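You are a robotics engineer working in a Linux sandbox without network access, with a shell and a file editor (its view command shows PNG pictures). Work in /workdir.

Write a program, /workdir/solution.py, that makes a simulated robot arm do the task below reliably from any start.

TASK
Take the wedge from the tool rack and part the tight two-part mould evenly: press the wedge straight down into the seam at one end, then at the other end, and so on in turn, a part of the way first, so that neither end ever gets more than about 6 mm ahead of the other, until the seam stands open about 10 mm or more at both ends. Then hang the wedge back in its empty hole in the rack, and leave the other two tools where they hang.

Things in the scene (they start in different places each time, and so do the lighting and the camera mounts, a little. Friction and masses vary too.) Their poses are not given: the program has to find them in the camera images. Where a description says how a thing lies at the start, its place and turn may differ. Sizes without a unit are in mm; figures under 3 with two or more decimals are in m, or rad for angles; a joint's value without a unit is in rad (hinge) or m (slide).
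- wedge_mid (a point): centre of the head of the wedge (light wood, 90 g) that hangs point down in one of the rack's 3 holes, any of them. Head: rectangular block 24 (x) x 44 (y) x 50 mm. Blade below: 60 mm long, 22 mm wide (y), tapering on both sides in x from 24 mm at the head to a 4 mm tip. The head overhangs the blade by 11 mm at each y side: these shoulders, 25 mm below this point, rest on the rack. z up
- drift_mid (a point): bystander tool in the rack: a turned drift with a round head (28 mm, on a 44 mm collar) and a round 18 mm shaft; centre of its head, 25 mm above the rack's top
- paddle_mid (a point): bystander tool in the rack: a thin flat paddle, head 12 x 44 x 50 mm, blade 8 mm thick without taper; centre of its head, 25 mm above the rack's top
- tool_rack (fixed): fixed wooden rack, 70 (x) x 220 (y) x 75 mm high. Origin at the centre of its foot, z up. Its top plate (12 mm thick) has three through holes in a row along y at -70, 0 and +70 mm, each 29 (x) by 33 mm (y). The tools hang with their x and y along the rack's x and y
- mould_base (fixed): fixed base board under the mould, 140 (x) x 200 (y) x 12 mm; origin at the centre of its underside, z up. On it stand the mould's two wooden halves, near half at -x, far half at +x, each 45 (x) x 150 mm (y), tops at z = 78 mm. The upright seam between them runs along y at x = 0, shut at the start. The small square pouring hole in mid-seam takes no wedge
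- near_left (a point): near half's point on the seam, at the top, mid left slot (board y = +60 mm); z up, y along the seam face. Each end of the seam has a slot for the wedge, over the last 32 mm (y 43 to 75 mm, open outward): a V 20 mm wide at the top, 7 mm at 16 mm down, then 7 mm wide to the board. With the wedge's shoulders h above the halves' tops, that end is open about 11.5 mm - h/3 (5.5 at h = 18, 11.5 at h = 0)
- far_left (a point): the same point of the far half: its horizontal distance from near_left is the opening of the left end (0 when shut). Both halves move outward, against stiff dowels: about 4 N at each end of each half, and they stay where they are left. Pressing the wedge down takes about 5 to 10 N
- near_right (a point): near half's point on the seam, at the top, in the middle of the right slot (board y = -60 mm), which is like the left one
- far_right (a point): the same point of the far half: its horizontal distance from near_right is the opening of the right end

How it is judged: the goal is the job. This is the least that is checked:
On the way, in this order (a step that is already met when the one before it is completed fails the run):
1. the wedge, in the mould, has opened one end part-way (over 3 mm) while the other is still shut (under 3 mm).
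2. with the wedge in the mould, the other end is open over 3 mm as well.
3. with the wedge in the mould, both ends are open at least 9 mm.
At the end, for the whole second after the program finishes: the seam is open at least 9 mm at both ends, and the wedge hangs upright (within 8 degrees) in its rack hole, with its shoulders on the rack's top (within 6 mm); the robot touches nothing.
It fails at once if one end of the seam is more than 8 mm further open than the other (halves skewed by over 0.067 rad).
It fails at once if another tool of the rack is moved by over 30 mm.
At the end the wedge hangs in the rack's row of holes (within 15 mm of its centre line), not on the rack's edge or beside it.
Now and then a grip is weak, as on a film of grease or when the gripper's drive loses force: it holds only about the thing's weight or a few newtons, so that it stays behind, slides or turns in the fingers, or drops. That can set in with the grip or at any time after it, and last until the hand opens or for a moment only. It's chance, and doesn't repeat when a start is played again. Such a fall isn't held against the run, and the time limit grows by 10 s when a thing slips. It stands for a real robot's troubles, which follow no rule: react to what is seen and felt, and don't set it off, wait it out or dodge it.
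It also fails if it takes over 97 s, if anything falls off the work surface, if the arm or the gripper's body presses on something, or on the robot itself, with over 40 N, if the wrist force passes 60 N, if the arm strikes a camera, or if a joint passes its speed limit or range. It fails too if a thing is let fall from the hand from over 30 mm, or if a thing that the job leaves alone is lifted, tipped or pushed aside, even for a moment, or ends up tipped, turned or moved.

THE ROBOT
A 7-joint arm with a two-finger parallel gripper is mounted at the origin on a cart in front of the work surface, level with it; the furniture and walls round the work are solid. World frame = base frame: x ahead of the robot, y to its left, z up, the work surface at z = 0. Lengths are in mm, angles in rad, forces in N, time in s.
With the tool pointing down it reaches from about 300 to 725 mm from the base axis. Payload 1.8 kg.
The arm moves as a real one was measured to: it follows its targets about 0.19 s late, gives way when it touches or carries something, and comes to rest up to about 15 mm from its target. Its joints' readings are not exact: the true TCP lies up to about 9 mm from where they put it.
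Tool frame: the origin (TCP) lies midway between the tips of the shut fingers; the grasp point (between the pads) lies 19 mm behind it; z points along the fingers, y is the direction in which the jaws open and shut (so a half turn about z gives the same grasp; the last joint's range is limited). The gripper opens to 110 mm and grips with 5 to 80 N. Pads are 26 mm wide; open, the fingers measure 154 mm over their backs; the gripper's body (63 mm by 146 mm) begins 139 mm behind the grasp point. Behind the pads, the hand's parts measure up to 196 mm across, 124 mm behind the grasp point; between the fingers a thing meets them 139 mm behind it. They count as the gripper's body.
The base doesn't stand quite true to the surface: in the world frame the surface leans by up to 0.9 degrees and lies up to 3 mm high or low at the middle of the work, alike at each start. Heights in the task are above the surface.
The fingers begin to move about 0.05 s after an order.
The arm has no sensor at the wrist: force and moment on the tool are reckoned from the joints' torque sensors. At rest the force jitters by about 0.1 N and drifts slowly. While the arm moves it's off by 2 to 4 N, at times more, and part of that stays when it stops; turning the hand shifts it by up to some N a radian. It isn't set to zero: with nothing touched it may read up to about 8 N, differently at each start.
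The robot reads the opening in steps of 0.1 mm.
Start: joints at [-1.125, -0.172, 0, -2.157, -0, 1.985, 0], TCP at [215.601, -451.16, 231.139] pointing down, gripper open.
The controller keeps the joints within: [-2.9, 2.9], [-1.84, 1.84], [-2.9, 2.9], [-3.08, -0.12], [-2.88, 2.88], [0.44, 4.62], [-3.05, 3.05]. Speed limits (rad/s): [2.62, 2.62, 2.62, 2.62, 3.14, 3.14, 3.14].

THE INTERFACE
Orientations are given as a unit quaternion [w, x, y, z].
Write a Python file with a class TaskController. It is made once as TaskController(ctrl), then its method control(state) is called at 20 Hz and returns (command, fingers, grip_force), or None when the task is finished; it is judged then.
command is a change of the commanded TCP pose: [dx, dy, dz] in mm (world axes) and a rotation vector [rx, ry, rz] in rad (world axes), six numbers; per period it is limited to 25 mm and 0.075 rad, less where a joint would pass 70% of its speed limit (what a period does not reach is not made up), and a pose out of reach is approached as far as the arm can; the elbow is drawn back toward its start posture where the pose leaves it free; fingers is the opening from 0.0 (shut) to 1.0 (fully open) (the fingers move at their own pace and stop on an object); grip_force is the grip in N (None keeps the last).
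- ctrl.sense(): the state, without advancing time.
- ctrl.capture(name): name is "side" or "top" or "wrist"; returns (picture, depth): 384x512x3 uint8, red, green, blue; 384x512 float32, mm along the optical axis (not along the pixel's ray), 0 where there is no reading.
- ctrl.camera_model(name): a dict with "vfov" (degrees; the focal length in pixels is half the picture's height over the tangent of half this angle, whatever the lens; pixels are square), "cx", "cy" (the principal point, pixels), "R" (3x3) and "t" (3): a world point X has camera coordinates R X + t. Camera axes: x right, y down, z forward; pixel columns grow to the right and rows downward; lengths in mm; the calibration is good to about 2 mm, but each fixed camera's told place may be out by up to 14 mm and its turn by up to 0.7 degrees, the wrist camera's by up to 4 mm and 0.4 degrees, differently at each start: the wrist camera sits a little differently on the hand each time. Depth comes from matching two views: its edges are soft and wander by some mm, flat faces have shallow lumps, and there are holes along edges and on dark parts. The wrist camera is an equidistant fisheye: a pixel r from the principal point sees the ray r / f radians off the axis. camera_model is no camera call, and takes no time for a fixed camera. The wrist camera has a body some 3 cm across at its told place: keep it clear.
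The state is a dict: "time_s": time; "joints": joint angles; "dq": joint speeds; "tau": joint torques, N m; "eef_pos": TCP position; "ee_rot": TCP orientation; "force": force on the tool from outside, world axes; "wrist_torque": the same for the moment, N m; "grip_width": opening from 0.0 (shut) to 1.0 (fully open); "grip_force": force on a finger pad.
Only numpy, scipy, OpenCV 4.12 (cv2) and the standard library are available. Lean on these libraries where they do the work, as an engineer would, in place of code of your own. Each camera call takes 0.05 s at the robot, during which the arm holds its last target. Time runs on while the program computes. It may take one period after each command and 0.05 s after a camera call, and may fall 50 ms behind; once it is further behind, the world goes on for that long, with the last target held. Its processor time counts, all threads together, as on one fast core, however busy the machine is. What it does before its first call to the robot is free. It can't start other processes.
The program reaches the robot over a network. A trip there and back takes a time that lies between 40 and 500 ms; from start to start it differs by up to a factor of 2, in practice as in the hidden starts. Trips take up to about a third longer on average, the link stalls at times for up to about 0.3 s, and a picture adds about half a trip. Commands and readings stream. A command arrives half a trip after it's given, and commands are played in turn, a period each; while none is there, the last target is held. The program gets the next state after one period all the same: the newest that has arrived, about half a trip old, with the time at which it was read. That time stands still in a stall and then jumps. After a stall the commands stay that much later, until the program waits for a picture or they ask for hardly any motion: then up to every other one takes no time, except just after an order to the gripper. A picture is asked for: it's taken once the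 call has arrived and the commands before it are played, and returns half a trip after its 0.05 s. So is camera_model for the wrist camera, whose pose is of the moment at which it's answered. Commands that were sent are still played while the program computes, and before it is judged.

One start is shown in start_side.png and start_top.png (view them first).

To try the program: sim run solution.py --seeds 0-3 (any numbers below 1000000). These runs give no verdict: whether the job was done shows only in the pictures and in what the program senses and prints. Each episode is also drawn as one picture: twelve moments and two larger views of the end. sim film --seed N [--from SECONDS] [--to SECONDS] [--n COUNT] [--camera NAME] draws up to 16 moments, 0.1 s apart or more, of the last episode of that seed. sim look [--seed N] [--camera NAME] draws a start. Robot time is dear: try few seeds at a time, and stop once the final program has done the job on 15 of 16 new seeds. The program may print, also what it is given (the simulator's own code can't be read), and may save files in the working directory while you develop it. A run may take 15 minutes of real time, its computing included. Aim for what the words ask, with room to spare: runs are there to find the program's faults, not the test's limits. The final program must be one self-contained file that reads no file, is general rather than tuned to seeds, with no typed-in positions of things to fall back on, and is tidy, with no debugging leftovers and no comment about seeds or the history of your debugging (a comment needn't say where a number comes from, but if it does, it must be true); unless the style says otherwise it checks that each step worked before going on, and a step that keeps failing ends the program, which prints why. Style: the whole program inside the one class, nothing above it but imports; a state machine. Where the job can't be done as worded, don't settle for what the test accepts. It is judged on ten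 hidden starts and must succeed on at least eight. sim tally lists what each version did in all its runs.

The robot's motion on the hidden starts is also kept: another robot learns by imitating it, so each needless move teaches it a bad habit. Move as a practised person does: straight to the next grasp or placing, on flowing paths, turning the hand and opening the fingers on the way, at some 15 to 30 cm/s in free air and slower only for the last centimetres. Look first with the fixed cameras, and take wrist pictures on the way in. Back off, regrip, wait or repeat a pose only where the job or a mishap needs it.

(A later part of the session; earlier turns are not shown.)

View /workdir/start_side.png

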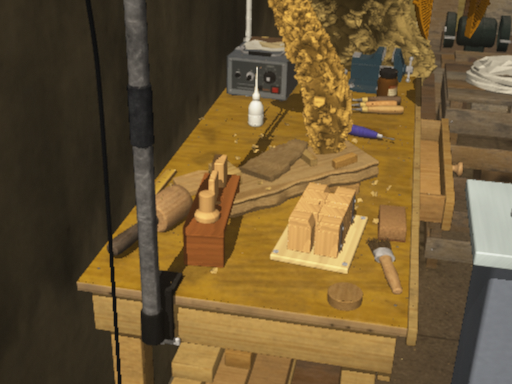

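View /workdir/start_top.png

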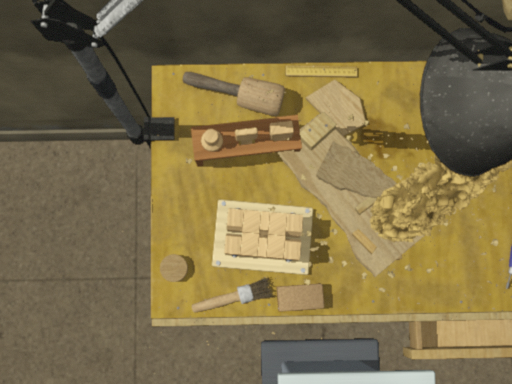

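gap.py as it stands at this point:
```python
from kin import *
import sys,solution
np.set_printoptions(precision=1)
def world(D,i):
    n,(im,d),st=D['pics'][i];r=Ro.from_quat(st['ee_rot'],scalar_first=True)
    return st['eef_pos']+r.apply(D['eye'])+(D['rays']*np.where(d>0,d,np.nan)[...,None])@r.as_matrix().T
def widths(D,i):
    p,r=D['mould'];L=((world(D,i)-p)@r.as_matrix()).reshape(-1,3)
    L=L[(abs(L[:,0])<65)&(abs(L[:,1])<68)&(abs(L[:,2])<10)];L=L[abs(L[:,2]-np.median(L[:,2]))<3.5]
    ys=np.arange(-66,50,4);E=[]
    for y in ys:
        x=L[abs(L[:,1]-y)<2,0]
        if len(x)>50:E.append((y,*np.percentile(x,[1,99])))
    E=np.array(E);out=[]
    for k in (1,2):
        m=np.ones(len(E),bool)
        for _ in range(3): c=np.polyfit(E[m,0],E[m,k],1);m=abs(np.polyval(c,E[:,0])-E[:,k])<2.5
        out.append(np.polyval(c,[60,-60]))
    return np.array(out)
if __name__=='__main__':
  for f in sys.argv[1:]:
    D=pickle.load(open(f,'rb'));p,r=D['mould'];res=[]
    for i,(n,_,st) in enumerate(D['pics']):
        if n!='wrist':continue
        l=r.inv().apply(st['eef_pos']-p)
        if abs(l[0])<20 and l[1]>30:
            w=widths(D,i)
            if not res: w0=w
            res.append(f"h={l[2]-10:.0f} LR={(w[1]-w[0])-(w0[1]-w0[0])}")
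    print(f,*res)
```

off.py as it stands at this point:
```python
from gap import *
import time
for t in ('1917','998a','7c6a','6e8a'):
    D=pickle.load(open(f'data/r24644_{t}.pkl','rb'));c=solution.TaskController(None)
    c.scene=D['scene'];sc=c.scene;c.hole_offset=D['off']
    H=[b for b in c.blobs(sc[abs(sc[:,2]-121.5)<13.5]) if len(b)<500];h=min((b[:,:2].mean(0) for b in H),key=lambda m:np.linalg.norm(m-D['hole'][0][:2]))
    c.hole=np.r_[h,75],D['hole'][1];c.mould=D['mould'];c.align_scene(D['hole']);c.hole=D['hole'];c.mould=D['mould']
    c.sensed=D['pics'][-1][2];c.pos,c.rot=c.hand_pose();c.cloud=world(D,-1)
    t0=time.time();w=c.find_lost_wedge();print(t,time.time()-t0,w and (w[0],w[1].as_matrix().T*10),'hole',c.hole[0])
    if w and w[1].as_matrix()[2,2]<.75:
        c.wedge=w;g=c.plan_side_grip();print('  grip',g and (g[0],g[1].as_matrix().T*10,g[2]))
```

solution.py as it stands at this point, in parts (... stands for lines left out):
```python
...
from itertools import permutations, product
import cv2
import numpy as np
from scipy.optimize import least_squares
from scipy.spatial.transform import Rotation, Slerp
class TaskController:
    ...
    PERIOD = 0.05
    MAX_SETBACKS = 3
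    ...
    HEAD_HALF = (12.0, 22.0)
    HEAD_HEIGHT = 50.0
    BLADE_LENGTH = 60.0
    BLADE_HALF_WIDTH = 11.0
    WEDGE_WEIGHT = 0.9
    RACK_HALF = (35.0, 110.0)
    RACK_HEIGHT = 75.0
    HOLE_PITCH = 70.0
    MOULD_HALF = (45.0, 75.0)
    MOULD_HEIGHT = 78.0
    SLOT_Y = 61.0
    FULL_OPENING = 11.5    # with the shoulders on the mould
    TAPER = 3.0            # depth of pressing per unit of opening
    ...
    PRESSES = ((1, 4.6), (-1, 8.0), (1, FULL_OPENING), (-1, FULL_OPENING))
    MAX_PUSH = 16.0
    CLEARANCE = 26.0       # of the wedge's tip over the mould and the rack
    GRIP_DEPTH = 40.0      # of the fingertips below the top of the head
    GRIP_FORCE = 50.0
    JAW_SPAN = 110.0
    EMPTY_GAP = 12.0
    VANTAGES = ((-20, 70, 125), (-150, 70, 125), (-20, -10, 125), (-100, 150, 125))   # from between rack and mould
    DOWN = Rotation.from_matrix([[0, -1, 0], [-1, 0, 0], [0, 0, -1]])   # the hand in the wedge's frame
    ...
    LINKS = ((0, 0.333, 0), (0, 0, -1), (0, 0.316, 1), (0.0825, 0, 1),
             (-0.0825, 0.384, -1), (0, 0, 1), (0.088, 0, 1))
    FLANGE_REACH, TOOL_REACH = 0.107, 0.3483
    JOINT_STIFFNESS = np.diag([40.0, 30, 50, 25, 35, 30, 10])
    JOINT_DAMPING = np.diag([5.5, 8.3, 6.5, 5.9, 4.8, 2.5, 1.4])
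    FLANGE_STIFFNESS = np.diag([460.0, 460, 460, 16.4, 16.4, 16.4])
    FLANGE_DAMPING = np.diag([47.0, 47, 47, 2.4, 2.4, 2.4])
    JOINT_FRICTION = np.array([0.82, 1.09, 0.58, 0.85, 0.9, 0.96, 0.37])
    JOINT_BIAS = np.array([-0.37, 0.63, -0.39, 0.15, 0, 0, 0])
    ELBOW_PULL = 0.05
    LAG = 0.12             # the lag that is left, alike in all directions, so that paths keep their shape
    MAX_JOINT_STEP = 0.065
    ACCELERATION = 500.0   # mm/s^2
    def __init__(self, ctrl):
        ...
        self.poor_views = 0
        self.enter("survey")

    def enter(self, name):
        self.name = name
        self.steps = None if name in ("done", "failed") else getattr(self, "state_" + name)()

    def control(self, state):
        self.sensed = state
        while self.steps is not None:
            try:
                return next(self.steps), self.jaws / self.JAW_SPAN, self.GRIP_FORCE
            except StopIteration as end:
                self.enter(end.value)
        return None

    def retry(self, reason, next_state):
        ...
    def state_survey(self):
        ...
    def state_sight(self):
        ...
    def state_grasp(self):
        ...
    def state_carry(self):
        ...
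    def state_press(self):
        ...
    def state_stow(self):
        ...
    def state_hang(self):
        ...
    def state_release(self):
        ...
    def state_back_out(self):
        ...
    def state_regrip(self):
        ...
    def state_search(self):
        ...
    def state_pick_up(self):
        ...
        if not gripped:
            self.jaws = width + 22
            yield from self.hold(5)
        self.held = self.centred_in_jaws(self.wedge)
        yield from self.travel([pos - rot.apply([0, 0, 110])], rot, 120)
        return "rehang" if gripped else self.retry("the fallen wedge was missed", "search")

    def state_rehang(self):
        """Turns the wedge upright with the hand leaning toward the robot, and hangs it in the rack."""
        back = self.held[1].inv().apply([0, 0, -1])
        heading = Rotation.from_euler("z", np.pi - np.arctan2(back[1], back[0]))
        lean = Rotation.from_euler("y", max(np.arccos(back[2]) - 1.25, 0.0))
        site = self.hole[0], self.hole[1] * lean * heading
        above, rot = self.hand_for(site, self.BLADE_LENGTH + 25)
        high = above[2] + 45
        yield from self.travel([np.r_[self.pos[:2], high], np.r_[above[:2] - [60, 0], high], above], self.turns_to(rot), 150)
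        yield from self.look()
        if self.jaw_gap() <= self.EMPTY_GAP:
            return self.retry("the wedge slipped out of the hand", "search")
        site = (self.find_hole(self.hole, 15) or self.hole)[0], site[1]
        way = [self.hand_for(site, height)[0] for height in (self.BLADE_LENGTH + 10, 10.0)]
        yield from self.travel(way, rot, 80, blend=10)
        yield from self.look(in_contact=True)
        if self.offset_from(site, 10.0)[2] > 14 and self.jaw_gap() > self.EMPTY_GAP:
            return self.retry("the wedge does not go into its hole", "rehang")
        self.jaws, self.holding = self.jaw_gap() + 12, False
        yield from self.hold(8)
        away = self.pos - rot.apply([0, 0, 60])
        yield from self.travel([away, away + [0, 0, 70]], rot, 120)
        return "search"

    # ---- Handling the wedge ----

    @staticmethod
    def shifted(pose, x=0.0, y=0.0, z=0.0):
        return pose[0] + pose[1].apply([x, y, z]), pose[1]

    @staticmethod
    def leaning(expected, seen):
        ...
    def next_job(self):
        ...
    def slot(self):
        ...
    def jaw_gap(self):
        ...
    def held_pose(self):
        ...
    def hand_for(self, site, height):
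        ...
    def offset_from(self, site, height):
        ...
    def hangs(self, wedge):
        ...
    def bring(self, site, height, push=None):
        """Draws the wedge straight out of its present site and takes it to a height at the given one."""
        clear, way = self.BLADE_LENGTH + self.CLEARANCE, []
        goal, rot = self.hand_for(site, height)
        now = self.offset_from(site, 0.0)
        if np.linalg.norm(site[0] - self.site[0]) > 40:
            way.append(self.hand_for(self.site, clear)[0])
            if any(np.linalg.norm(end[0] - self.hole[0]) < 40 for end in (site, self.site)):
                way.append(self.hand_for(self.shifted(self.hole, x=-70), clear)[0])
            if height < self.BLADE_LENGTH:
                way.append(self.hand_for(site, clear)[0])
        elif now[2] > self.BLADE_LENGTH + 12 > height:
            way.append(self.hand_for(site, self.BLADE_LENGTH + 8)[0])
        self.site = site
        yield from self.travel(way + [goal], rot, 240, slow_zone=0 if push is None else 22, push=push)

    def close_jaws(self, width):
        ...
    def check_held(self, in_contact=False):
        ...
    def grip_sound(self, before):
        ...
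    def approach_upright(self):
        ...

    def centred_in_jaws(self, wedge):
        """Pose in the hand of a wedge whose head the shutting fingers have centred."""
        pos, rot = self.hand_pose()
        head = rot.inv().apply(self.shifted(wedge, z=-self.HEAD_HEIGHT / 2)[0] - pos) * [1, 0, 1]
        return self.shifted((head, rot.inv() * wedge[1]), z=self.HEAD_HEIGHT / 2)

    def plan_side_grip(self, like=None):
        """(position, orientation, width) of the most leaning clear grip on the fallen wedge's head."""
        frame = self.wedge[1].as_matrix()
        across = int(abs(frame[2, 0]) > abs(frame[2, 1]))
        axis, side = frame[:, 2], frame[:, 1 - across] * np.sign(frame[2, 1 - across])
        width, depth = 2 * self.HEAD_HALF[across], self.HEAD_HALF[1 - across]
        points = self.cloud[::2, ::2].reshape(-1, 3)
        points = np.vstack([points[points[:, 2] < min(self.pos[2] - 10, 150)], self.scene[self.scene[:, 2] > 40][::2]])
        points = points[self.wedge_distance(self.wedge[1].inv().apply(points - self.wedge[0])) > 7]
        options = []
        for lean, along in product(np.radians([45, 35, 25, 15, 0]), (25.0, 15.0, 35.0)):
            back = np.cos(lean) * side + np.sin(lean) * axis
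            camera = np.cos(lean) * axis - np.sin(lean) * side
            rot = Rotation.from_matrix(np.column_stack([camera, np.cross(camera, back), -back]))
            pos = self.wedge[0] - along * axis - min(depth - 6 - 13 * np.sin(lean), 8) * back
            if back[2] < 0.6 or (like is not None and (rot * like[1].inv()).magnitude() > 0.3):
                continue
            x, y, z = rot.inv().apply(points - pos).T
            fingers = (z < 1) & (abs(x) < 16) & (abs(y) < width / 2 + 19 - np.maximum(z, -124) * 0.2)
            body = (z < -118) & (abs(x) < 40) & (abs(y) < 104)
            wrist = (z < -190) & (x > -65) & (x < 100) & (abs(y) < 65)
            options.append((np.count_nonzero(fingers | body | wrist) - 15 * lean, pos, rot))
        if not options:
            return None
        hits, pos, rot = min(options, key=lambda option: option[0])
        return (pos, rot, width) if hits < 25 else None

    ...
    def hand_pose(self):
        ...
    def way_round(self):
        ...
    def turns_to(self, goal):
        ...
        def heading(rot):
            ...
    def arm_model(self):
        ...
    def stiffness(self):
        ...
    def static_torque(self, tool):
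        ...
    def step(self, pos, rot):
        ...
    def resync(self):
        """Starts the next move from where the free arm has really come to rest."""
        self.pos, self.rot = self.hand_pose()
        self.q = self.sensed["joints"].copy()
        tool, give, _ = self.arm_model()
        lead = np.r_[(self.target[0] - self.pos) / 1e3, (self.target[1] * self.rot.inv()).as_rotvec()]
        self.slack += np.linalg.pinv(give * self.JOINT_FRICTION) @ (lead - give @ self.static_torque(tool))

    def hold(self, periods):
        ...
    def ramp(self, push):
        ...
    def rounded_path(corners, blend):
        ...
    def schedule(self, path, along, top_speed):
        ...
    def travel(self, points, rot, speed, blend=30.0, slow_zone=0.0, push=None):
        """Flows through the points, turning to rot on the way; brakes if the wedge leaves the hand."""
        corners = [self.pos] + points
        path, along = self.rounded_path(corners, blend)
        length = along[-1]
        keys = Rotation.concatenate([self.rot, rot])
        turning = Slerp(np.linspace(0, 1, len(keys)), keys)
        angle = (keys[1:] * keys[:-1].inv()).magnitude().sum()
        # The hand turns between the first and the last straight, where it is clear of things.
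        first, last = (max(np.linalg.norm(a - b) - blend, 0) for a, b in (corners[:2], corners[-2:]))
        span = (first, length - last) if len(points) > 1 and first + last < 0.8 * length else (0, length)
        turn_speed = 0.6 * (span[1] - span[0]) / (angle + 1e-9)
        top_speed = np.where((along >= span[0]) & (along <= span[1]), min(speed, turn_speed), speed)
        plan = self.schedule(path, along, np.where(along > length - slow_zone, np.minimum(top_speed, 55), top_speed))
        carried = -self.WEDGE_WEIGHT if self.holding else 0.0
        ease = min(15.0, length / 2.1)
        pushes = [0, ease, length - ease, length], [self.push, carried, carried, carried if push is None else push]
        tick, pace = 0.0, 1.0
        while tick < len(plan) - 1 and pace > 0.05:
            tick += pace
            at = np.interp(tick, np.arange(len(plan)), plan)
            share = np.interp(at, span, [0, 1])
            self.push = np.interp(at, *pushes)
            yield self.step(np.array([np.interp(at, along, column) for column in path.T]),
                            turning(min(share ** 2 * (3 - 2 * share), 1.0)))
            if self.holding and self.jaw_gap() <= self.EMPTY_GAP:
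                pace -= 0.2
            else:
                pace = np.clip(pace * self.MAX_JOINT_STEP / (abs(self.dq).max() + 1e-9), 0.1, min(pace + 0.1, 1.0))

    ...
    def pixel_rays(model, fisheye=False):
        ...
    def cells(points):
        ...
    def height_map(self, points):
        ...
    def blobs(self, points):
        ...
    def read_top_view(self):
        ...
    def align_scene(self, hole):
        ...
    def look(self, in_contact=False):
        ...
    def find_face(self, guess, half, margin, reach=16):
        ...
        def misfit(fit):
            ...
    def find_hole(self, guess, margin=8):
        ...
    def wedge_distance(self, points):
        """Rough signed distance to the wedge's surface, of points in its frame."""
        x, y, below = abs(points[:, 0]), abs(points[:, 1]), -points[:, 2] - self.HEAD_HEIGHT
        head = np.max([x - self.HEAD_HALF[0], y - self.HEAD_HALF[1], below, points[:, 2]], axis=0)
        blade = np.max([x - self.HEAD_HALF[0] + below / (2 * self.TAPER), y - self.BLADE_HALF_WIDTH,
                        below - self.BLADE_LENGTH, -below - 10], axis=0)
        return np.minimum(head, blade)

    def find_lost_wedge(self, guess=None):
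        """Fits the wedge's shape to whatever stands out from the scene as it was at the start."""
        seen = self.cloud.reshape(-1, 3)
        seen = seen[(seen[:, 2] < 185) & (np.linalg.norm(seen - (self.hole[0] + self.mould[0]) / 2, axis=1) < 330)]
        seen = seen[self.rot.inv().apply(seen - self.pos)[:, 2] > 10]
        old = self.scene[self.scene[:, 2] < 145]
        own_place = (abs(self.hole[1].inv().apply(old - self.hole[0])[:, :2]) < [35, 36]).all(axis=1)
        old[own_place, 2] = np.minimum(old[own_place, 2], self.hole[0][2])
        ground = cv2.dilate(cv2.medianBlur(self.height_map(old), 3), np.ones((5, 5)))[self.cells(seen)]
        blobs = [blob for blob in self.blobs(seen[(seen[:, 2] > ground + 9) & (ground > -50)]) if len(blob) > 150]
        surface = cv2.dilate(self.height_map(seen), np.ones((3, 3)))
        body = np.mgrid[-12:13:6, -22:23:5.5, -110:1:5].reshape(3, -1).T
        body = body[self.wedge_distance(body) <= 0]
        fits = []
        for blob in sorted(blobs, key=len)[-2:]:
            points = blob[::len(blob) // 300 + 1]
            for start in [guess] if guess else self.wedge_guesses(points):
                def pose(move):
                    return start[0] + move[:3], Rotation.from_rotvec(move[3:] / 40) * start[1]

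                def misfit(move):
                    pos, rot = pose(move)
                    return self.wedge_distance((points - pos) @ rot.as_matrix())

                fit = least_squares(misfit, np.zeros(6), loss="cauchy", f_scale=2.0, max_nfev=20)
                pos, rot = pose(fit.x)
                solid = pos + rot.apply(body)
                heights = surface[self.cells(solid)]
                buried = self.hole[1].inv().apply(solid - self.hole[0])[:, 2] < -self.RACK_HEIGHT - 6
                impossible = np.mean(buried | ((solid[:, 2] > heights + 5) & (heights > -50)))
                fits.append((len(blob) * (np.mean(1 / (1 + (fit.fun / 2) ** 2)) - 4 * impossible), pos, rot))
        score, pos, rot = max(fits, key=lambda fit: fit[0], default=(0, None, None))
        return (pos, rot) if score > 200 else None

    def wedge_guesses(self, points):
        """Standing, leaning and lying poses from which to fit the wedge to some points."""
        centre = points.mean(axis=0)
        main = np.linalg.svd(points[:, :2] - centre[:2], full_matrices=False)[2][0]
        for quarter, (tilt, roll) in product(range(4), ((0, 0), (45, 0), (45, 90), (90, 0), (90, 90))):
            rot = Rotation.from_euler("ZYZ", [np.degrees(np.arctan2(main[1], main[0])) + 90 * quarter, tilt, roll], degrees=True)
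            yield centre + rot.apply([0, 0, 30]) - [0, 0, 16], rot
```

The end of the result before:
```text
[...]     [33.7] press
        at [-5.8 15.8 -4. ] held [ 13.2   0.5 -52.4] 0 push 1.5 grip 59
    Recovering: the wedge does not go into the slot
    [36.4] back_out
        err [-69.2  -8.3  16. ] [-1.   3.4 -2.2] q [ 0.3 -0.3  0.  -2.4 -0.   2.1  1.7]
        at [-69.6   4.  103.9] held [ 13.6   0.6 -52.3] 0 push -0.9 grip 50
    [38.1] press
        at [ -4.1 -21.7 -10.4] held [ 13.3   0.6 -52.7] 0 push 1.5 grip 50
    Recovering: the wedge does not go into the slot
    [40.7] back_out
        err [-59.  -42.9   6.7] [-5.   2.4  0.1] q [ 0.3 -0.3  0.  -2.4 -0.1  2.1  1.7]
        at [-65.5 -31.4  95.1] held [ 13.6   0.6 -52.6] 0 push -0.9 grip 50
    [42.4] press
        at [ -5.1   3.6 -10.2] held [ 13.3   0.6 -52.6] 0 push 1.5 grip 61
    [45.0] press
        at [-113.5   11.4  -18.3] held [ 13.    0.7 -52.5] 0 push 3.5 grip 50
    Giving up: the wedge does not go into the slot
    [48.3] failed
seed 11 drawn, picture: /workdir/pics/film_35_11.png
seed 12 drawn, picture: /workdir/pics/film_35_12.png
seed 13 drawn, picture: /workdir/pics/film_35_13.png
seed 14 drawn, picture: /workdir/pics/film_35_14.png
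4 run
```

```bash
cd /workdir; sim film --seed 12 --from 12 --to 37 --n 16; sim film --seed 12 --from 12 --to 37 --n 16 --camera top; python -c "
from gap import *
D=pickle.load(open('data/r24858_6e15.pkl','rb'))
for l in D['log'][200:620:12]: print(round(l[0]['time_s'],1),l[1],l[0]['joints'],l[0]['eef_pos'],l[0]['force'])
ims=[np.hstack([D['pics'][i][1][0][...,::-1],col(world(D,i)[...,2],0,140)]) for i in (3,4,5)]
cv2.imwrite('a.png',np.vstack(ims))"
```

```text
picture: /workdir/pics/part_2_12.png
picture: /workdir/pics/part_3_12.png
12.8 pick_up [ 0.4  0.1  0.1 -1.9 -0.   2.   2.1] [523.5 270.4 206.1] [0.8 4.6 0.5]
13.4 pick_up [ 0.4  0.1  0.1 -1.9 -0.   2.   2. ] [523.2 268.8 201.7] [0.4 5.5 0. ]
14.0 pick_up [ 0.4  0.1  0.  -1.9  0.   2.   1.8] [523.3 265.5 197.9] [0.7 4.2 0.9]
14.6 pick_up [ 0.4  0.1  0.  -1.9  0.1  2.   1.4] [521.9 264.7 193.5] [1.7 4.3 0.4]
15.2 pick_up [ 0.4  0.2  0.  -1.9  0.1  2.   1. ] [522.3 263.1 189.4] [-0.1  2.4 -0.9]
15.8 pick_up [ 0.4  0.2  0.1 -1.8  0.1  1.9  0.6] [522.6 261.9 185. ] [ 1.5  2.2 -1.7]
16.4 pick_up [ 0.4  0.3  0.1 -1.6 -0.   1.8  0.1] [522.5 261.1 180.2] [2.5 3.2 0.5]
17.0 pick_up [ 0.4  0.3  0.1 -1.6 -0.1  1.7 -0.3] [523.1 259.6 176. ] [ 3.2  3.1 -0.2]
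17.6 pick_up [ 0.5  0.3  0.1 -1.7 -0.3  1.8 -0.7] [523.  259.4 170.8] [3.8 2.6 0.5]
18.2 pick_up [ 0.5  0.2  0.1 -1.9 -0.4  2.  -1.1] [522.2 259.6 167. ] [ 3.9  5.4 -0. ]
18.8 pick_up [ 0.5  0.1  0.1 -2.1 -0.5  2.2 -1.4] [521.5 259.  162.6] [3.9 5.2 1.3]
19.4 pick_up [ 0.5 -0.   0.1 -2.3 -0.5  2.4 -1.7] [520.9 258.6 157.6] [3.5 5.6 1.4]
20.0 pick_up [ 0.5 -0.1  0.  -2.4 -0.6  2.6 -2. ] [520.5 258.4 152.8] [ 2.2  5.7 -0.4]
20.6 pick_up [ 0.5 -0.1  0.  -2.5 -0.6  2.7 -2.1] [520.9 258.  147.3] [ 2.8  7.2 -0.3]
22.0 pick_up [ 0.5  0.   0.  -2.5 -0.8  2.8 -1.9] [522.5 259.6  84.1] [ 1.7  4.8 -0.3]
22.6 pick_up [ 0.5  0.   0.  -2.5 -0.8  2.9 -1.9] [524.6 261.3  81.9] [ 2.   3.9 -0.5]
23.2 pick_up [ 0.5  0.2 -0.1 -2.4 -1.   2.9 -1.7] [538.6 271.2  33. ] [ 2.6  5.1 -1.2]
23.8 pick_up [ 0.5  0.3 -0.1 -2.4 -1.   2.9 -1.7] [546.2 269.   17.6] [ 3.4  6.2 -1.9]
24.4 pick_up [ 0.6  0.3 -0.1 -2.4 -1.   2.9 -1.7] [546.1 268.6  17.9] [ 3.7  6.8 -3.2]
25.0 rehang [ 0.6  0.1 -0.1 -2.5 -0.8  2.8 -1.9] [517.2 267.6  74.4] [12.7  3.  -8. ]
25.6 rehang [ 0.6 -0.1 -0.  -2.5 -0.7  2.8 -2. ] [496.2 270.4 120.4] [ 3.4  6.5 -1.2]
26.2 rehang [ 0.6 -0.2 -0.  -2.5 -0.5  2.6 -2.1] [497.9 269.2 176. ] [ 2.7  3.3 -2.4]
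26.8 rehang [ 0.6 -0.2 -0.  -2.4 -0.4  2.5 -2.2] [494.6 270.8 204.5] [ 1.9  5.4 -3.2]
27.4 rehang [ 0.6 -0.2  0.  -2.3 -0.3  2.3 -2.1] [500.  272.3 216.6] [ 2.5  5.7 -2.4]
28.0 rehang [ 0.6  0.  -0.  -2.  -0.1  2.1 -1.9] [511.6 271.2 224.3] [ 3.3  3.7 -1.6]
28.6 rehang [ 0.5  0.1 -0.1 -1.8  0.1  1.9 -1.7] [524.2 270.4 226.1] [ 2.8  4.3 -1. ]
29.1 rehang [ 0.4  0.1 -0.1 -1.9  0.3  2.  -1.6] [535.9 270.6 226.9] [ 2.6  5.2 -1.2]
29.8 rehang [ 0.4 -0.1 -0.1 -2.2  0.6  2.3 -1.4] [542.4 269.3 229.9] [ 3.9  3.6 -2.7]
30.4 rehang [ 0.5 -0.2 -0.1 -2.5  1.1  2.8 -1.4] [561.7 270.8 230.5] [ 2.4  2.9 -1.1]
31.0 rehang [ 0.5 -0.2  0.  -2.4  2.   3.1 -2.1] [568.5 266.9 223.6] [ 3.   3.3 -2.3]
31.6 rehang [ 0.1 -0.1  0.4 -2.4  2.7  3.1 -2.7] [572.4 267.9 220.4] [ 1.8  2.5 -1.4]
32.2 rehang [-0.7 -0.4  1.2 -2.4  2.8  3.  -2.4] [580.2 277.1 232.8] [ 2.9  2.2 -1.6]
32.8 rehang [-0.9 -0.9  1.6 -2.4  2.8  3.  -1.8] [580.6 270.  205.1] [ 2.   2.9 -2.5]
34.3 rehang [-1.  -1.4  1.7 -2.3  2.6  2.8 -1.1] [638.6 271.  184.9] [ 2.8  2.4 -1.4]
34.8 rehang [-1.  -1.4  1.7 -2.3  2.6  2.8 -1.1] [637.7 271.2 181.2] [ 3.8  2.3 -0.1]
```

View /workdir/pics/part_2_12.png

View /workdir/a.png

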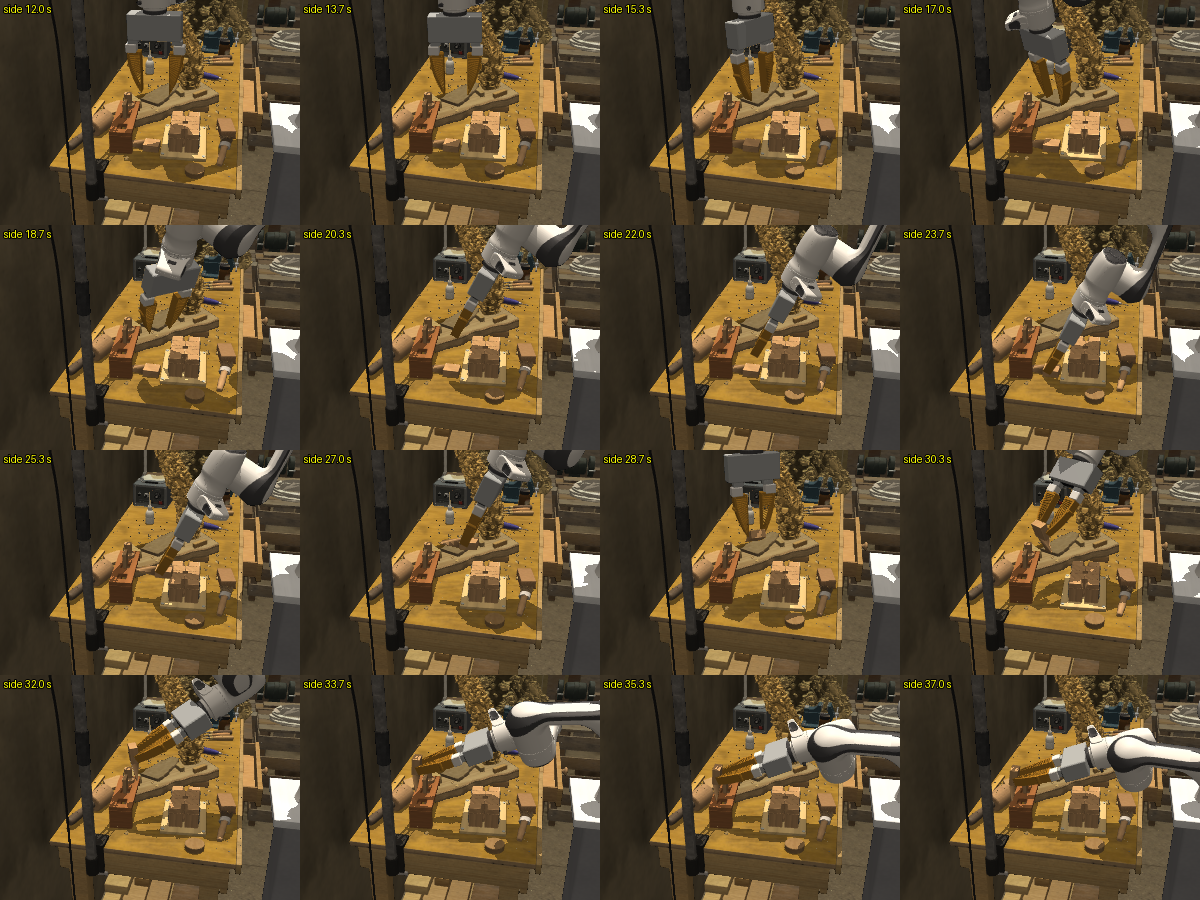

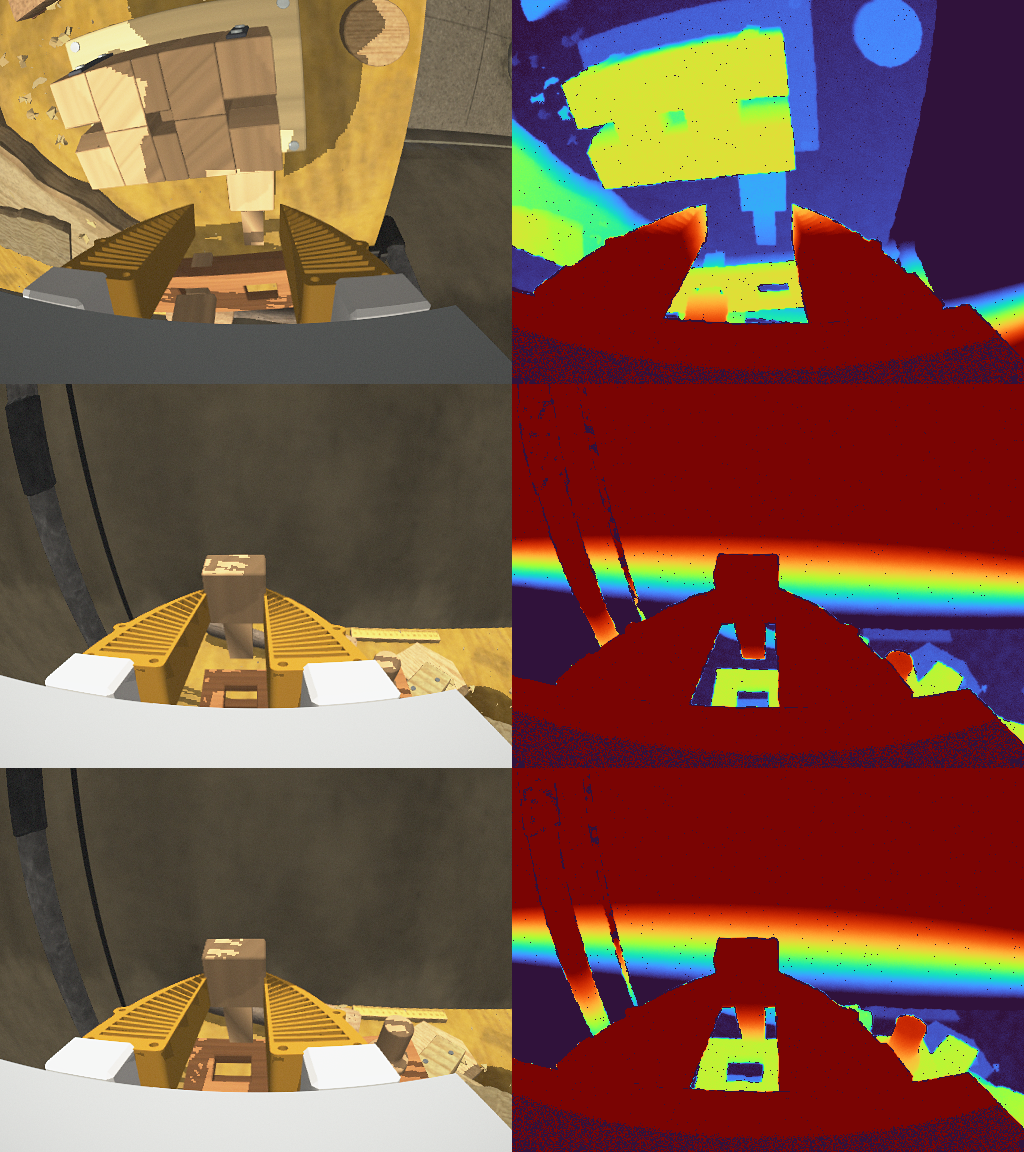

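```bash
cd /workdir; python - <<'E'
s=open('solution.py').read()
a=s.index("    def state_rehang");b=s.index("    # ---- Handling")
s=s[:a]+'''    def state_rehang(self):
        """Stands the wedge in its hole, the hand leaning toward the robot, and lets go for a proper grip."""
        site = self.slanted_site(self.hole[0])
        above, rot = self.hand_for(site, self.BLADE_LENGTH + 45)
        above = above + self.hole[1].apply([-70, 0, 0])
        high = above[2] + 35
        yield from self.travel([np.r_[self.pos[:2], high], np.r_[above[:2], high], above], self.turns_to(rot), 150)
        yield from self.look()
        if self.jaw_gap() <= self.EMPTY_GAP:
            return self.retry("the wedge slipped out of the hand", "search")
        self.measure_side_grip()
        site = self.slanted_site((self.find_hole(self.hole, 20) or self.hole)[0])
        way = [self.hand_for(site, height)[0] for height in (self.BLADE_LENGTH + 35, 20.0)]
        yield from self.travel(way, self.hand_for(site, 0.0)[1], 90, blend=12)
        yield from self.look(in_contact=True)
        if self.offset_from(site, 20.0)[2] > 12 and self.jaw_gap() > self.EMPTY_GAP:
            yield from self.travel(way[:1], self.rot, 90)
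            return self.retry("the wedge does not go into its hole", "rehang")
        self.jaws, self.holding = self.jaw_gap() + 10, False
        yield from self.hold(8)
        away = self.pos - self.rot.apply([0, 0, 60])
        yield from self.travel([away, away + [0, 0, 50]], self.rot, 120)
        return "search"

'''+s[b:]
s=s.replace('''    def plan_side_grip(self''','''    def measure_side_grip(self):
        """Fits the wedge's shape to what is seen between the fingers."""
        pos, rot = self.hand_pose()
        points = (self.cloud[::2, ::2].reshape(-1, 3) - pos) @ rot.as_matrix()
        points = points[abs(points[:, 1]) < self.jaw_gap() / 2 + 6]
        points = points[(points[:, 2] > 3) | (abs(points[:, 0]) > 16) | (abs(points[:, 1]) < self.jaw_gap() / 2 - 5)]
        for reach in (18, 6):
            near = points[self.wedge_distance((points - self.held[0]) @ self.held[1].as_matrix()) < reach]
            if len(near) > 100:
                self.held = self.fit_wedge(near, self.held)[0]

    def slanted_site(self, rim):
        """The hole as a site for a wedge gripped from the side: slanted, to spare the hand some of its lean."""
        back = self.held[1].inv().apply([0, 0, -1])
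        flat_side = abs(back[0]) > abs(back[1])
        heading = np.pi - np.round(np.arctan2(back[1], back[0]) / (np.pi / 2)) * np.pi / 2
        slant = np.clip(np.arccos(back[2]) - 0.65, 0.0, 0.5 if flat_side else 0.2)
        return rim - [0, 0, 6], self.hole[1] * Rotation.from_euler("YZ", [slant, heading])

    def plan_side_grip(self''')
a=s.index("    def find_lost_wedge");b=s.index("    def wedge_guesses")
s=s[:a]+'''    def fit_wedge(self, points, start):
        """The wedge's pose that best fits the points, and how well it does (0 to 1)."""
        points = points[::len(points) // 300 + 1]

        def pose(move):
            return start[0] + move[:3], Rotation.from_rotvec(move[3:] / 40) * start[1]

        def misfit(move):
            pos, rot = pose(move)
            return np.r_[self.wedge_distance((points - pos) @ rot.as_matrix()), 0.1 * move]

        fit = least_squares(misfit, np.zeros(6), loss="cauchy", f_scale=2.0, max_nfev=20)
        return pose(fit.x), np.mean(1 / (1 + (fit.fun / 2) ** 2))

    def find_lost_wedge(self, guess=None):
        """Fits the wedge's shape to whatever stands out from the scene as it was at the start."""
        seen = self.cloud.reshape(-1, 3)
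        seen = seen[(seen[:, 2] < 185) & (np.hypot(seen[:, 0], seen[:, 1]) < 770)]
        seen = seen[self.rot.inv().apply(seen - self.pos)[:, 2] > 10]
        old = self.scene[self.scene[:, 2] < 200]
        own_place = (abs(self.hole[1].inv().apply(old - self.hole[0])[:, :2]) < [35, 36]).all(axis=1)
        old[own_place, 2] = np.minimum(old[own_place, 2], self.hole[0][2])
        ground = cv2.dilate(cv2.medianBlur(self.height_map(old), 3), np.ones((5, 5)))[self.cells(seen)]
        blobs = [blob for blob in self.blobs(seen[(seen[:, 2] > ground + 9) & (ground > -50)])
                 if len(blob) > 150 and np.ptp(blob, axis=0).max() < 140]
        surface = cv2.dilate(self.height_map(seen), np.ones((3, 3)))
        body = np.mgrid[-12:13:6, -22:23:5.5, -110:1:5].reshape(3, -1).T
        body = body[self.wedge_distance(body) <= 0]
        fits = []
        for blob in sorted(blobs, key=len)[-2:]:
            for start in [guess] if guess else self.wedge_guesses(blob):
                wedge, quality = self.fit_wedge(blob, start)
                solid = wedge[0] + wedge[1].apply(body)
                heights = surface[self.cells(solid)]
                buried = self.hole[1].inv().apply(solid - self.hole[0])[:, 2] < -self.RACK_HEIGHT - 6
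                in_empty_air = (solid[:, 2] > heights + 5) & (heights > -50)
                quality -= 4 * np.mean(buried | in_empty_air)
                if quality > 0.45 and np.hypot(*wedge[0][:2]) < 740:
                    fits.append((len(blob) * quality, wedge))
        return max(fits, key=lambda fit: fit[0], default=(0, None))[1]

'''+s[b:]
s=s.replace("""        if np.linalg.norm(site[0] - self.site[0]) > 40:
            way.append(self.hand_for(self.site, clear)[0])
""","""        out = self.pos + (self.rot * self.held[1]).apply([0, 0, max(clear - self.offset_from(self.site, 0.0)[2], 0)])
        if (rot * self.rot.inv()).magnitude() > 0.6 or (self.rot * self.held[1]).as_matrix()[2, 2] < 0.97:
            yield from self.travel([out], self.rot, 150)
            out = self.pos
        if np.linalg.norm(site[0] - self.site[0]) > 40:
            way.append(out)
""")
s=s.replace("turn_speed = 0.6 *","turn_speed = 0.8 *")
s=s.replace("""        self.slack += np.linalg.pinv(give * self.JOINT_FRICTION) @ (lead - give @ self.static_torque(tool))
""","""        expected = give @ self.static_torque(tool)
        if np.linalg.norm((lead - expected)[:3]) < 0.02:
            self.slack += np.linalg.pinv(give * self.JOINT_FRICTION) @ (lead - expected)
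        else:   # the controller cut some commands short, so its target is not the one kept here
            self.target = self.pos + 1e3 * expected[:3], Rotation.from_rotvec(expected[3:]) * self.rot
""")
open('solution.py','w').write(s)
s=open('devtail.py').read()
s=s.replace("    def control(","""    def measure_side_grip(s):
        h=s.held;Base.measure_side_grip(s);print('    side held',h[0],s.held[0],np.degrees((s.held[1]*h[1].inv()).as_rotvec()))
    def control(""")
open('devtail.py','w').write(s)
E
python off.py; (cat drop.py; echo "WHEN=[20,22,24,28,33,93,97]") > d1.py; ./go 11-14 d1.py | grep -v "  at\|press$"
```

```text
1917 0.199981689453125 (array([516.5, 199.4,  27.5]), array([[ -1.9,   0.3,  -9.8],
       [ -0.3, -10. ,  -0.2],
       [ -9.8,   0.3,   1.9]])) hole [600.7 167.4  76.7]
  grip (array([540.4, 198.7,  23.9]), array([[-9.1,  0.4, -4. ],
       [ 0.3, 10. ,  0.2],
       [ 4. ,  0.1, -9.2]]), 44.0)
998a 0.017653703689575195 None hole [633.8 263.7  84. ]
7c6a 0.2146008014678955 (array([595. , 246.3,  21.7]), array([[  0.3,  -0.4, -10. ],
       [  9.6,   2.8,   0.1],
       [  2.8,  -9.6,   0.5]])) hole [609.  239.7  81.8]
  grip None
6e8a 0.19623780250549316 (array([628.8, 287.4, 132.4]), array([[-10. ,  -0.8,  -0.2],
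       [  0.8, -10. ,   0.2],
       [ -0.2,   0.1,  10. ]])) hole [628.3 287.7  82.4]
seed 11: ran (61.29 s, 0.46 s of it while the program computed)
  peaks (forces smoothed over 0.04 s; joint_speed as a share of its limit): {'wrist_N': 37.32, 'joint_speed': 0.47}
  printed:
    log 25010_27ec
    [0.0] survey
    [4.2] sight
        err [-0.4  1.  -0.7] [ 0.1 -0.   0.2] q [-0.2  0.2  0.6 -1.9 -0.1  2.1  2.1]
        hole shift [ 1.2 -1.1  0.1]
    [5.1] grasp
    [6.7] carry
    DROP at tick 22
    Recovering: the wedge slipped out of the hand
    [8.7] search
        err [ 0.5  1.  -2. ] [ 0.   0.1 -0. ] q [ 0.4  0.1  0.1 -1.9 -0.   2.   2.1]
        found (array([504.7, 190. ,  29.5]), array([-9.7,  0.9,  2.3]), array([-2.3,  0.2, -9.7]))
    [10.7] pick_up
        grip (array([538.1, 186.9,  22.9]), array([ 3.7, -0.3, -9.3]), 44.0)
        err [-0.2  1.4 -4.4] [ 0.1  0.1 -0. ] q [ 0.4 -0.1  0.  -2.6 -0.5  2.8 -2.2]
        found (array([506. , 197. ,  29.4]), array([-9.7,  0.5,  2.4]), array([-2.4,  0.4, -9.7]))
        grip (array([539.4, 195.1,  22.5]), array([ 3.6,  0. , -9.3]), 44.0)
    [21.8] rehang
        err [-0.9  3.8 -2.5] [0.3 0.5 0.2] q [-0.6 -0.3  0.9 -2.6 -0.4  3.   1. ]
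        side held [ 29.   -0.  -20.6] [ 29.6   2.2 -24.8] [0.4 8.9 0.5]
        hole shift None
    [31.9] search
        err [ 0.9 -0.7 -1.2] [-0.1 -0.1 -0.3] q [ 0.3  0.1  0.2 -1.9 -0.   2.   2.1]
        found (array([601.1, 167.9, 128.1]), array([-0.,  0., 10.]), array([ 9.9, -1.4,  0. ]))
    [37.1] sight
        err [ 1.3 -0.4 -1.4] [ 0.  -0.1  0.1] q [ 0.2  0.2  0.  -1.8 -0.   2.1  2. ]
    [37.8] grasp
    [39.4] carry
        err [-1.1  0.7 -0.8] [-0. -0. -0.] q [ 0.4 -0.1  0.1 -2.2 -0.   2.1  2.2]
    [53.2] stow
        err [ 1.5 -1.5 -2.4] [-0.1  0.1 -0. ] q [ 0.3  0.2 -0.  -1.8 -0.   2.1  2. ]
        hole shift [-1.1  3.4 -0.5]
    [56.0] hang
    [57.9] release
        err [-0.5 -0.2  4. ] [ 0.  -0.1  0. ] q [ 0.3  0.2 -0.  -1.9 -0.   2.1  2. ]
    [59.8] done
seed 12: ran (60.47 s, 0.28 s of it while the program computed)
  peaks (forces smoothed over 0.04 s; joint_speed as a share of its limit): {'wrist_N': 13.85, 'joint_speed': 0.47}
  printed:
    log 25010_361b
    [0.0] survey
    [4.8] sight
        err [-0.5  0.6 -0.9] [ 0.  -0.1  0.1] q [ 0.   0.5  0.5 -1.5 -0.2  1.9  2. ]
        hole shift [ 1.1 -0.1  0.2]
    [5.7] grasp
    [7.5] carry
    DROP at tick 24
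        err [-0.1 -0.7  2. ] [ 0.  -0.3 -0. ] q [ 0.4 -0.1  0.2 -2.2 -0.   2.2  2. ]
    Recovering: the wedge slipped out of the hand
    [10.3] search
        err [ 1.   0.6 -1.9] [0.  0.1 0. ] q [ 0.4  0.1  0.1 -1.9 -0.   2.   2.1]
        found None
    Recovering: the wedge is nowhere to be seen
    [12.7] search
        err [-1.7 -0.2  0.4] [-0.  -0.2  0.1] q [ 0.5 -0.2  0.1 -2.3  0.   2.1  2.2]
        found None
    Recovering: the wedge is nowhere to be seen
    [14.8] search
        err [ 1.4 -0.8 -1.8] [-0.1  0.1  0. ] q [ 0.4  0.  -0.1 -2.   0.   2.   1.9]
        found (array([498.6, 266.5,  31.5]), array([-9.8,  0.2,  2.2]), array([-2.2, -0.5, -9.7]))
    [17.1] pick_up
        grip (array([532.1, 265.7,  25.2]), array([ 3.8, -0.5, -9.2]), 44.0)
        err [-0.6  1.3 -4.5] [ 0.1  0.1 -0. ] q [ 0.5  0.   0.  -2.4 -0.6  2.7 -2. ]
        found (array([489.2, 276.3,  33. ]), array([-9.8, -0. ,  2.2]), array([-2.2, -0.2, -9.8]))
        grip (array([522.8, 276.5,  26.7]), array([ 3.8, -0.1, -9.2]), 44.0)
    [28.5] rehang
        err [ 0.7  1.1 -1.6] [-0.1  0.2  0. ] q [ 0.1 -0.1  0.3 -2.4 -0.9  2.9  1.2]
        side held [ 29.1  -0.  -20.3] [ 32.1  -1.3 -20.6] [-0.8  0.3  0.5]
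        hole shift None
    Recovering: the wedge does not go into its hole
    [39.1] rehang
        err [ 0.5  2.  -2.1] [-0.   0.2  0.1] q [ 0.3 -0.1  0.1 -2.4 -1.   2.9  1.2]
        side held [ 32.1  -1.3 -20.6] [ 33.1  -1.3 -18.7] [-0.2 -4.2 -0.4]
        hole shift [-5.2 -4.7  1.7]
    Recovering: the wedge does not go into its hole
    [45.6] rehang
        err [ 0.4  2.7 -2. ] [0.  0.2 0.1] q [ 0.4 -0.   0.  -2.4 -1.   2.9  1.2]
        side held [ 33.1  -1.3 -18.7] [ 33.3  -0.8 -17.8] [-0.1 -2.  -0. ]
        hole shift None
    Recovering: the wedge does not go into its hole
    [52.3] rehang
        err [ 0.4  3.  -1.9] [0.  0.2 0.1] q [ 0.4 -0.  -0.  -2.4 -1.   2.9  1.2]
        side held [ 33.3  -0.8 -17.8] [ 33.4  -1.6 -17.5] [-0.  -0.6 -0.2]
        hole shift [-6.8 -2.9  1.2]
    Giving up: the wedge does not go into its hole
    [58.7] failed
seed 13: ran (27.91 s, 1.12 s of it while the program computed)
  peaks (forces smoothed over 0.04 s; joint_speed as a share of its limit): {'wrist_N': 2.29, 'joint_speed': 0.48}
  printed:
    log 25010_147c
    [0.0] survey
    [4.5] sight
        err [-0.3  0.9 -1.3] [ 0.1 -0.1  0.1] q [-0.   0.4  0.5 -1.6 -0.2  2.   2.3]
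        hole shift [ 0.8 -0.   0.3]
    [5.3] grasp
    [7.0] carry
    DROP at tick 93
        err [-0.1 -0.5 -1.5] [-0.   0.  -0.2] q [ 0.5  0.1  0.2 -2.  -0.   2.1  2.4]
    Recovering: the wedge slipped out of the hand
    [14.0] search
        err [ 0.4  1.3 -1.9] [-0.1  0.1  0.1] q [ 0.6  0.2  0.  -1.8 -0.   2.   2.2]
        found (array([553.2, 196.5,  12.9]), array([  0.2,  -0. , -10. ]), array([ 2.2, -9.8,  0.1]))
    [16.8] pick_up
        grip None
    Recovering: the fallen wedge lies where the hand cannot grip it
    [16.8] search
        err [-1.  -0.8  0.2] [-0.  -0.2  0. ] q [ 0.6 -0.1  0.1 -2.2  0.   2.   2.3]
        found (array([552.2, 197.7,   9.1]), array([  0.2,  -0. , -10. ]), array([ 1.7, -9.9,  0.1]))
    [19.0] pick_up
        grip None
    Recovering: the fallen wedge lies where the hand cannot grip it
    [19.0] search
        err [ 1.2 -1.  -1.5] [-0.1  0.1  0. ] q [ 0.5  0.1 -0.1 -2.   0.   2.   2. ]
        found None
    Recovering: the wedge is nowhere to be seen
    [21.4] search
        err [-0.3  1.  -0.7] [-0.1  0.  -0. ] q [ 0.7  0.1  0.1 -1.8 -0.   2.   2.4]
        found (array([552. , 198.5,  17. ]), array([  0.1,   0.2, -10. ]), array([ 1.7, -9.9, -0.2]))
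    [24.1] pick_up
        grip None
    Recovering: the fallen wedge lies where the hand cannot grip it
    [24.1] search
        err [ 2.1 -2.1 -0.5] [-0.  0. -0.] q [ 0.6  0.2 -0.  -1.8  0.   2.   2.1]
        found (array([554.1, 197.8,  14.5]), array([  0.5,   0.2, -10. ]), array([ 2.1, -9.8, -0.1]))
    [26.2] pick_up
        grip None
    Giving up: the fallen wedge lies where the hand cannot grip it
    [26.2] failed
seed 14: ran (24.53 s, 0.89 s of it while the program computed)
  peaks (forces smoothed over 0.04 s; joint_speed as a share of its limit): {'wrist_N': 2.35, 'joint_speed': 0.47}
  printed:
    log 25010_eae2
    [0.0] survey
    [4.8] sight
        err [-0.6  0.3 -0.8] [-0.  -0.1  0.1] q [ 0.1  0.5  0.5 -1.5 -0.2  1.9  2.1]
        hole shift [1.4 0.9 0.3]
    [5.7] grasp
    [7.5] carry
    DROP at tick 20
    Recovering: the wedge slipped out of the hand
    [9.3] search
        err [ 0.7  1.  -1.9] [0.1 0.1 0.4] q [ 0.4  0.2  0.1 -1.8 -0.   2.   2. ]
        found None
    Recovering: the wedge is nowhere to be seen
    [11.5] search
        err [-1.5 -0.4  0.4] [-0.  -0.2  0.1] q [ 0.5 -0.2  0.1 -2.2  0.   2.1  2.2]
        found (array([566.5, 275. ,  20. ]), array([ 1.7, -9.8,  0.2]), array([  0.2,  -0.1, -10. ]))
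    [13.6] pick_up
        grip None
    Recovering: the fallen wedge lies where the hand cannot grip it
    [13.6] search
        err [ 1.4 -1.  -1.7] [-0.1  0.1 -0. ] q [ 0.4  0.1 -0.1 -2.   0.   2.   1.9]
        found (array([565.1, 273.2,  15.9]), array([ 1.8, -9.8,  0.1]), array([  0.2,  -0.1, -10. ]))
    [15.9] pick_up
        grip None
    Recovering: the fallen wedge lies where the hand cannot grip it
    [15.9] search
        err [-0.3 -0.  -0.9] [-0.1  0.   0. ] q [ 0.6  0.1  0.1 -1.9 -0.   2.   2.2]
        found (array([567.4, 276.2,  20.2]), array([ 1.8, -9.8,  0.1]), array([  0.3,   0. , -10. ]))
    [18.5] pick_up
        grip None
    Recovering: the fallen wedge lies where the hand cannot grip it
    [18.5] search
        err [ 2.1 -2.1 -0.7] [-0.   0.1 -0.1] q [ 0.5  0.1 -0.  -1.8  0.   2.   2. ]
        found None
    Recovering: the wedge is nowhere to be seen
    [20.7] search
        err [-1.9  0.4  0.4] [-0.  -0.2  0.1] q [ 0.6 -0.2  0.  -2.2  0.   2.1  2.2]
        found (array([567.2, 275.4,  20. ]), array([ 1.9, -9.8,  0.1]), array([  0.3,  -0.1, -10. ]))
    [22.8] pick_up
        grip None
    Giving up: the fallen wedge lies where the hand cannot grip it
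    [22.8] failed
seed 11 drawn, picture: /workdir/pics/film_39_11.png
seed 12 drawn, picture: /workdir/pics/film_39_12.png
seed 13 drawn, picture: /workdir/pics/film_39_13.png
seed 14 drawn, picture: /workdir/pics/film_39_14.png
4 run
```

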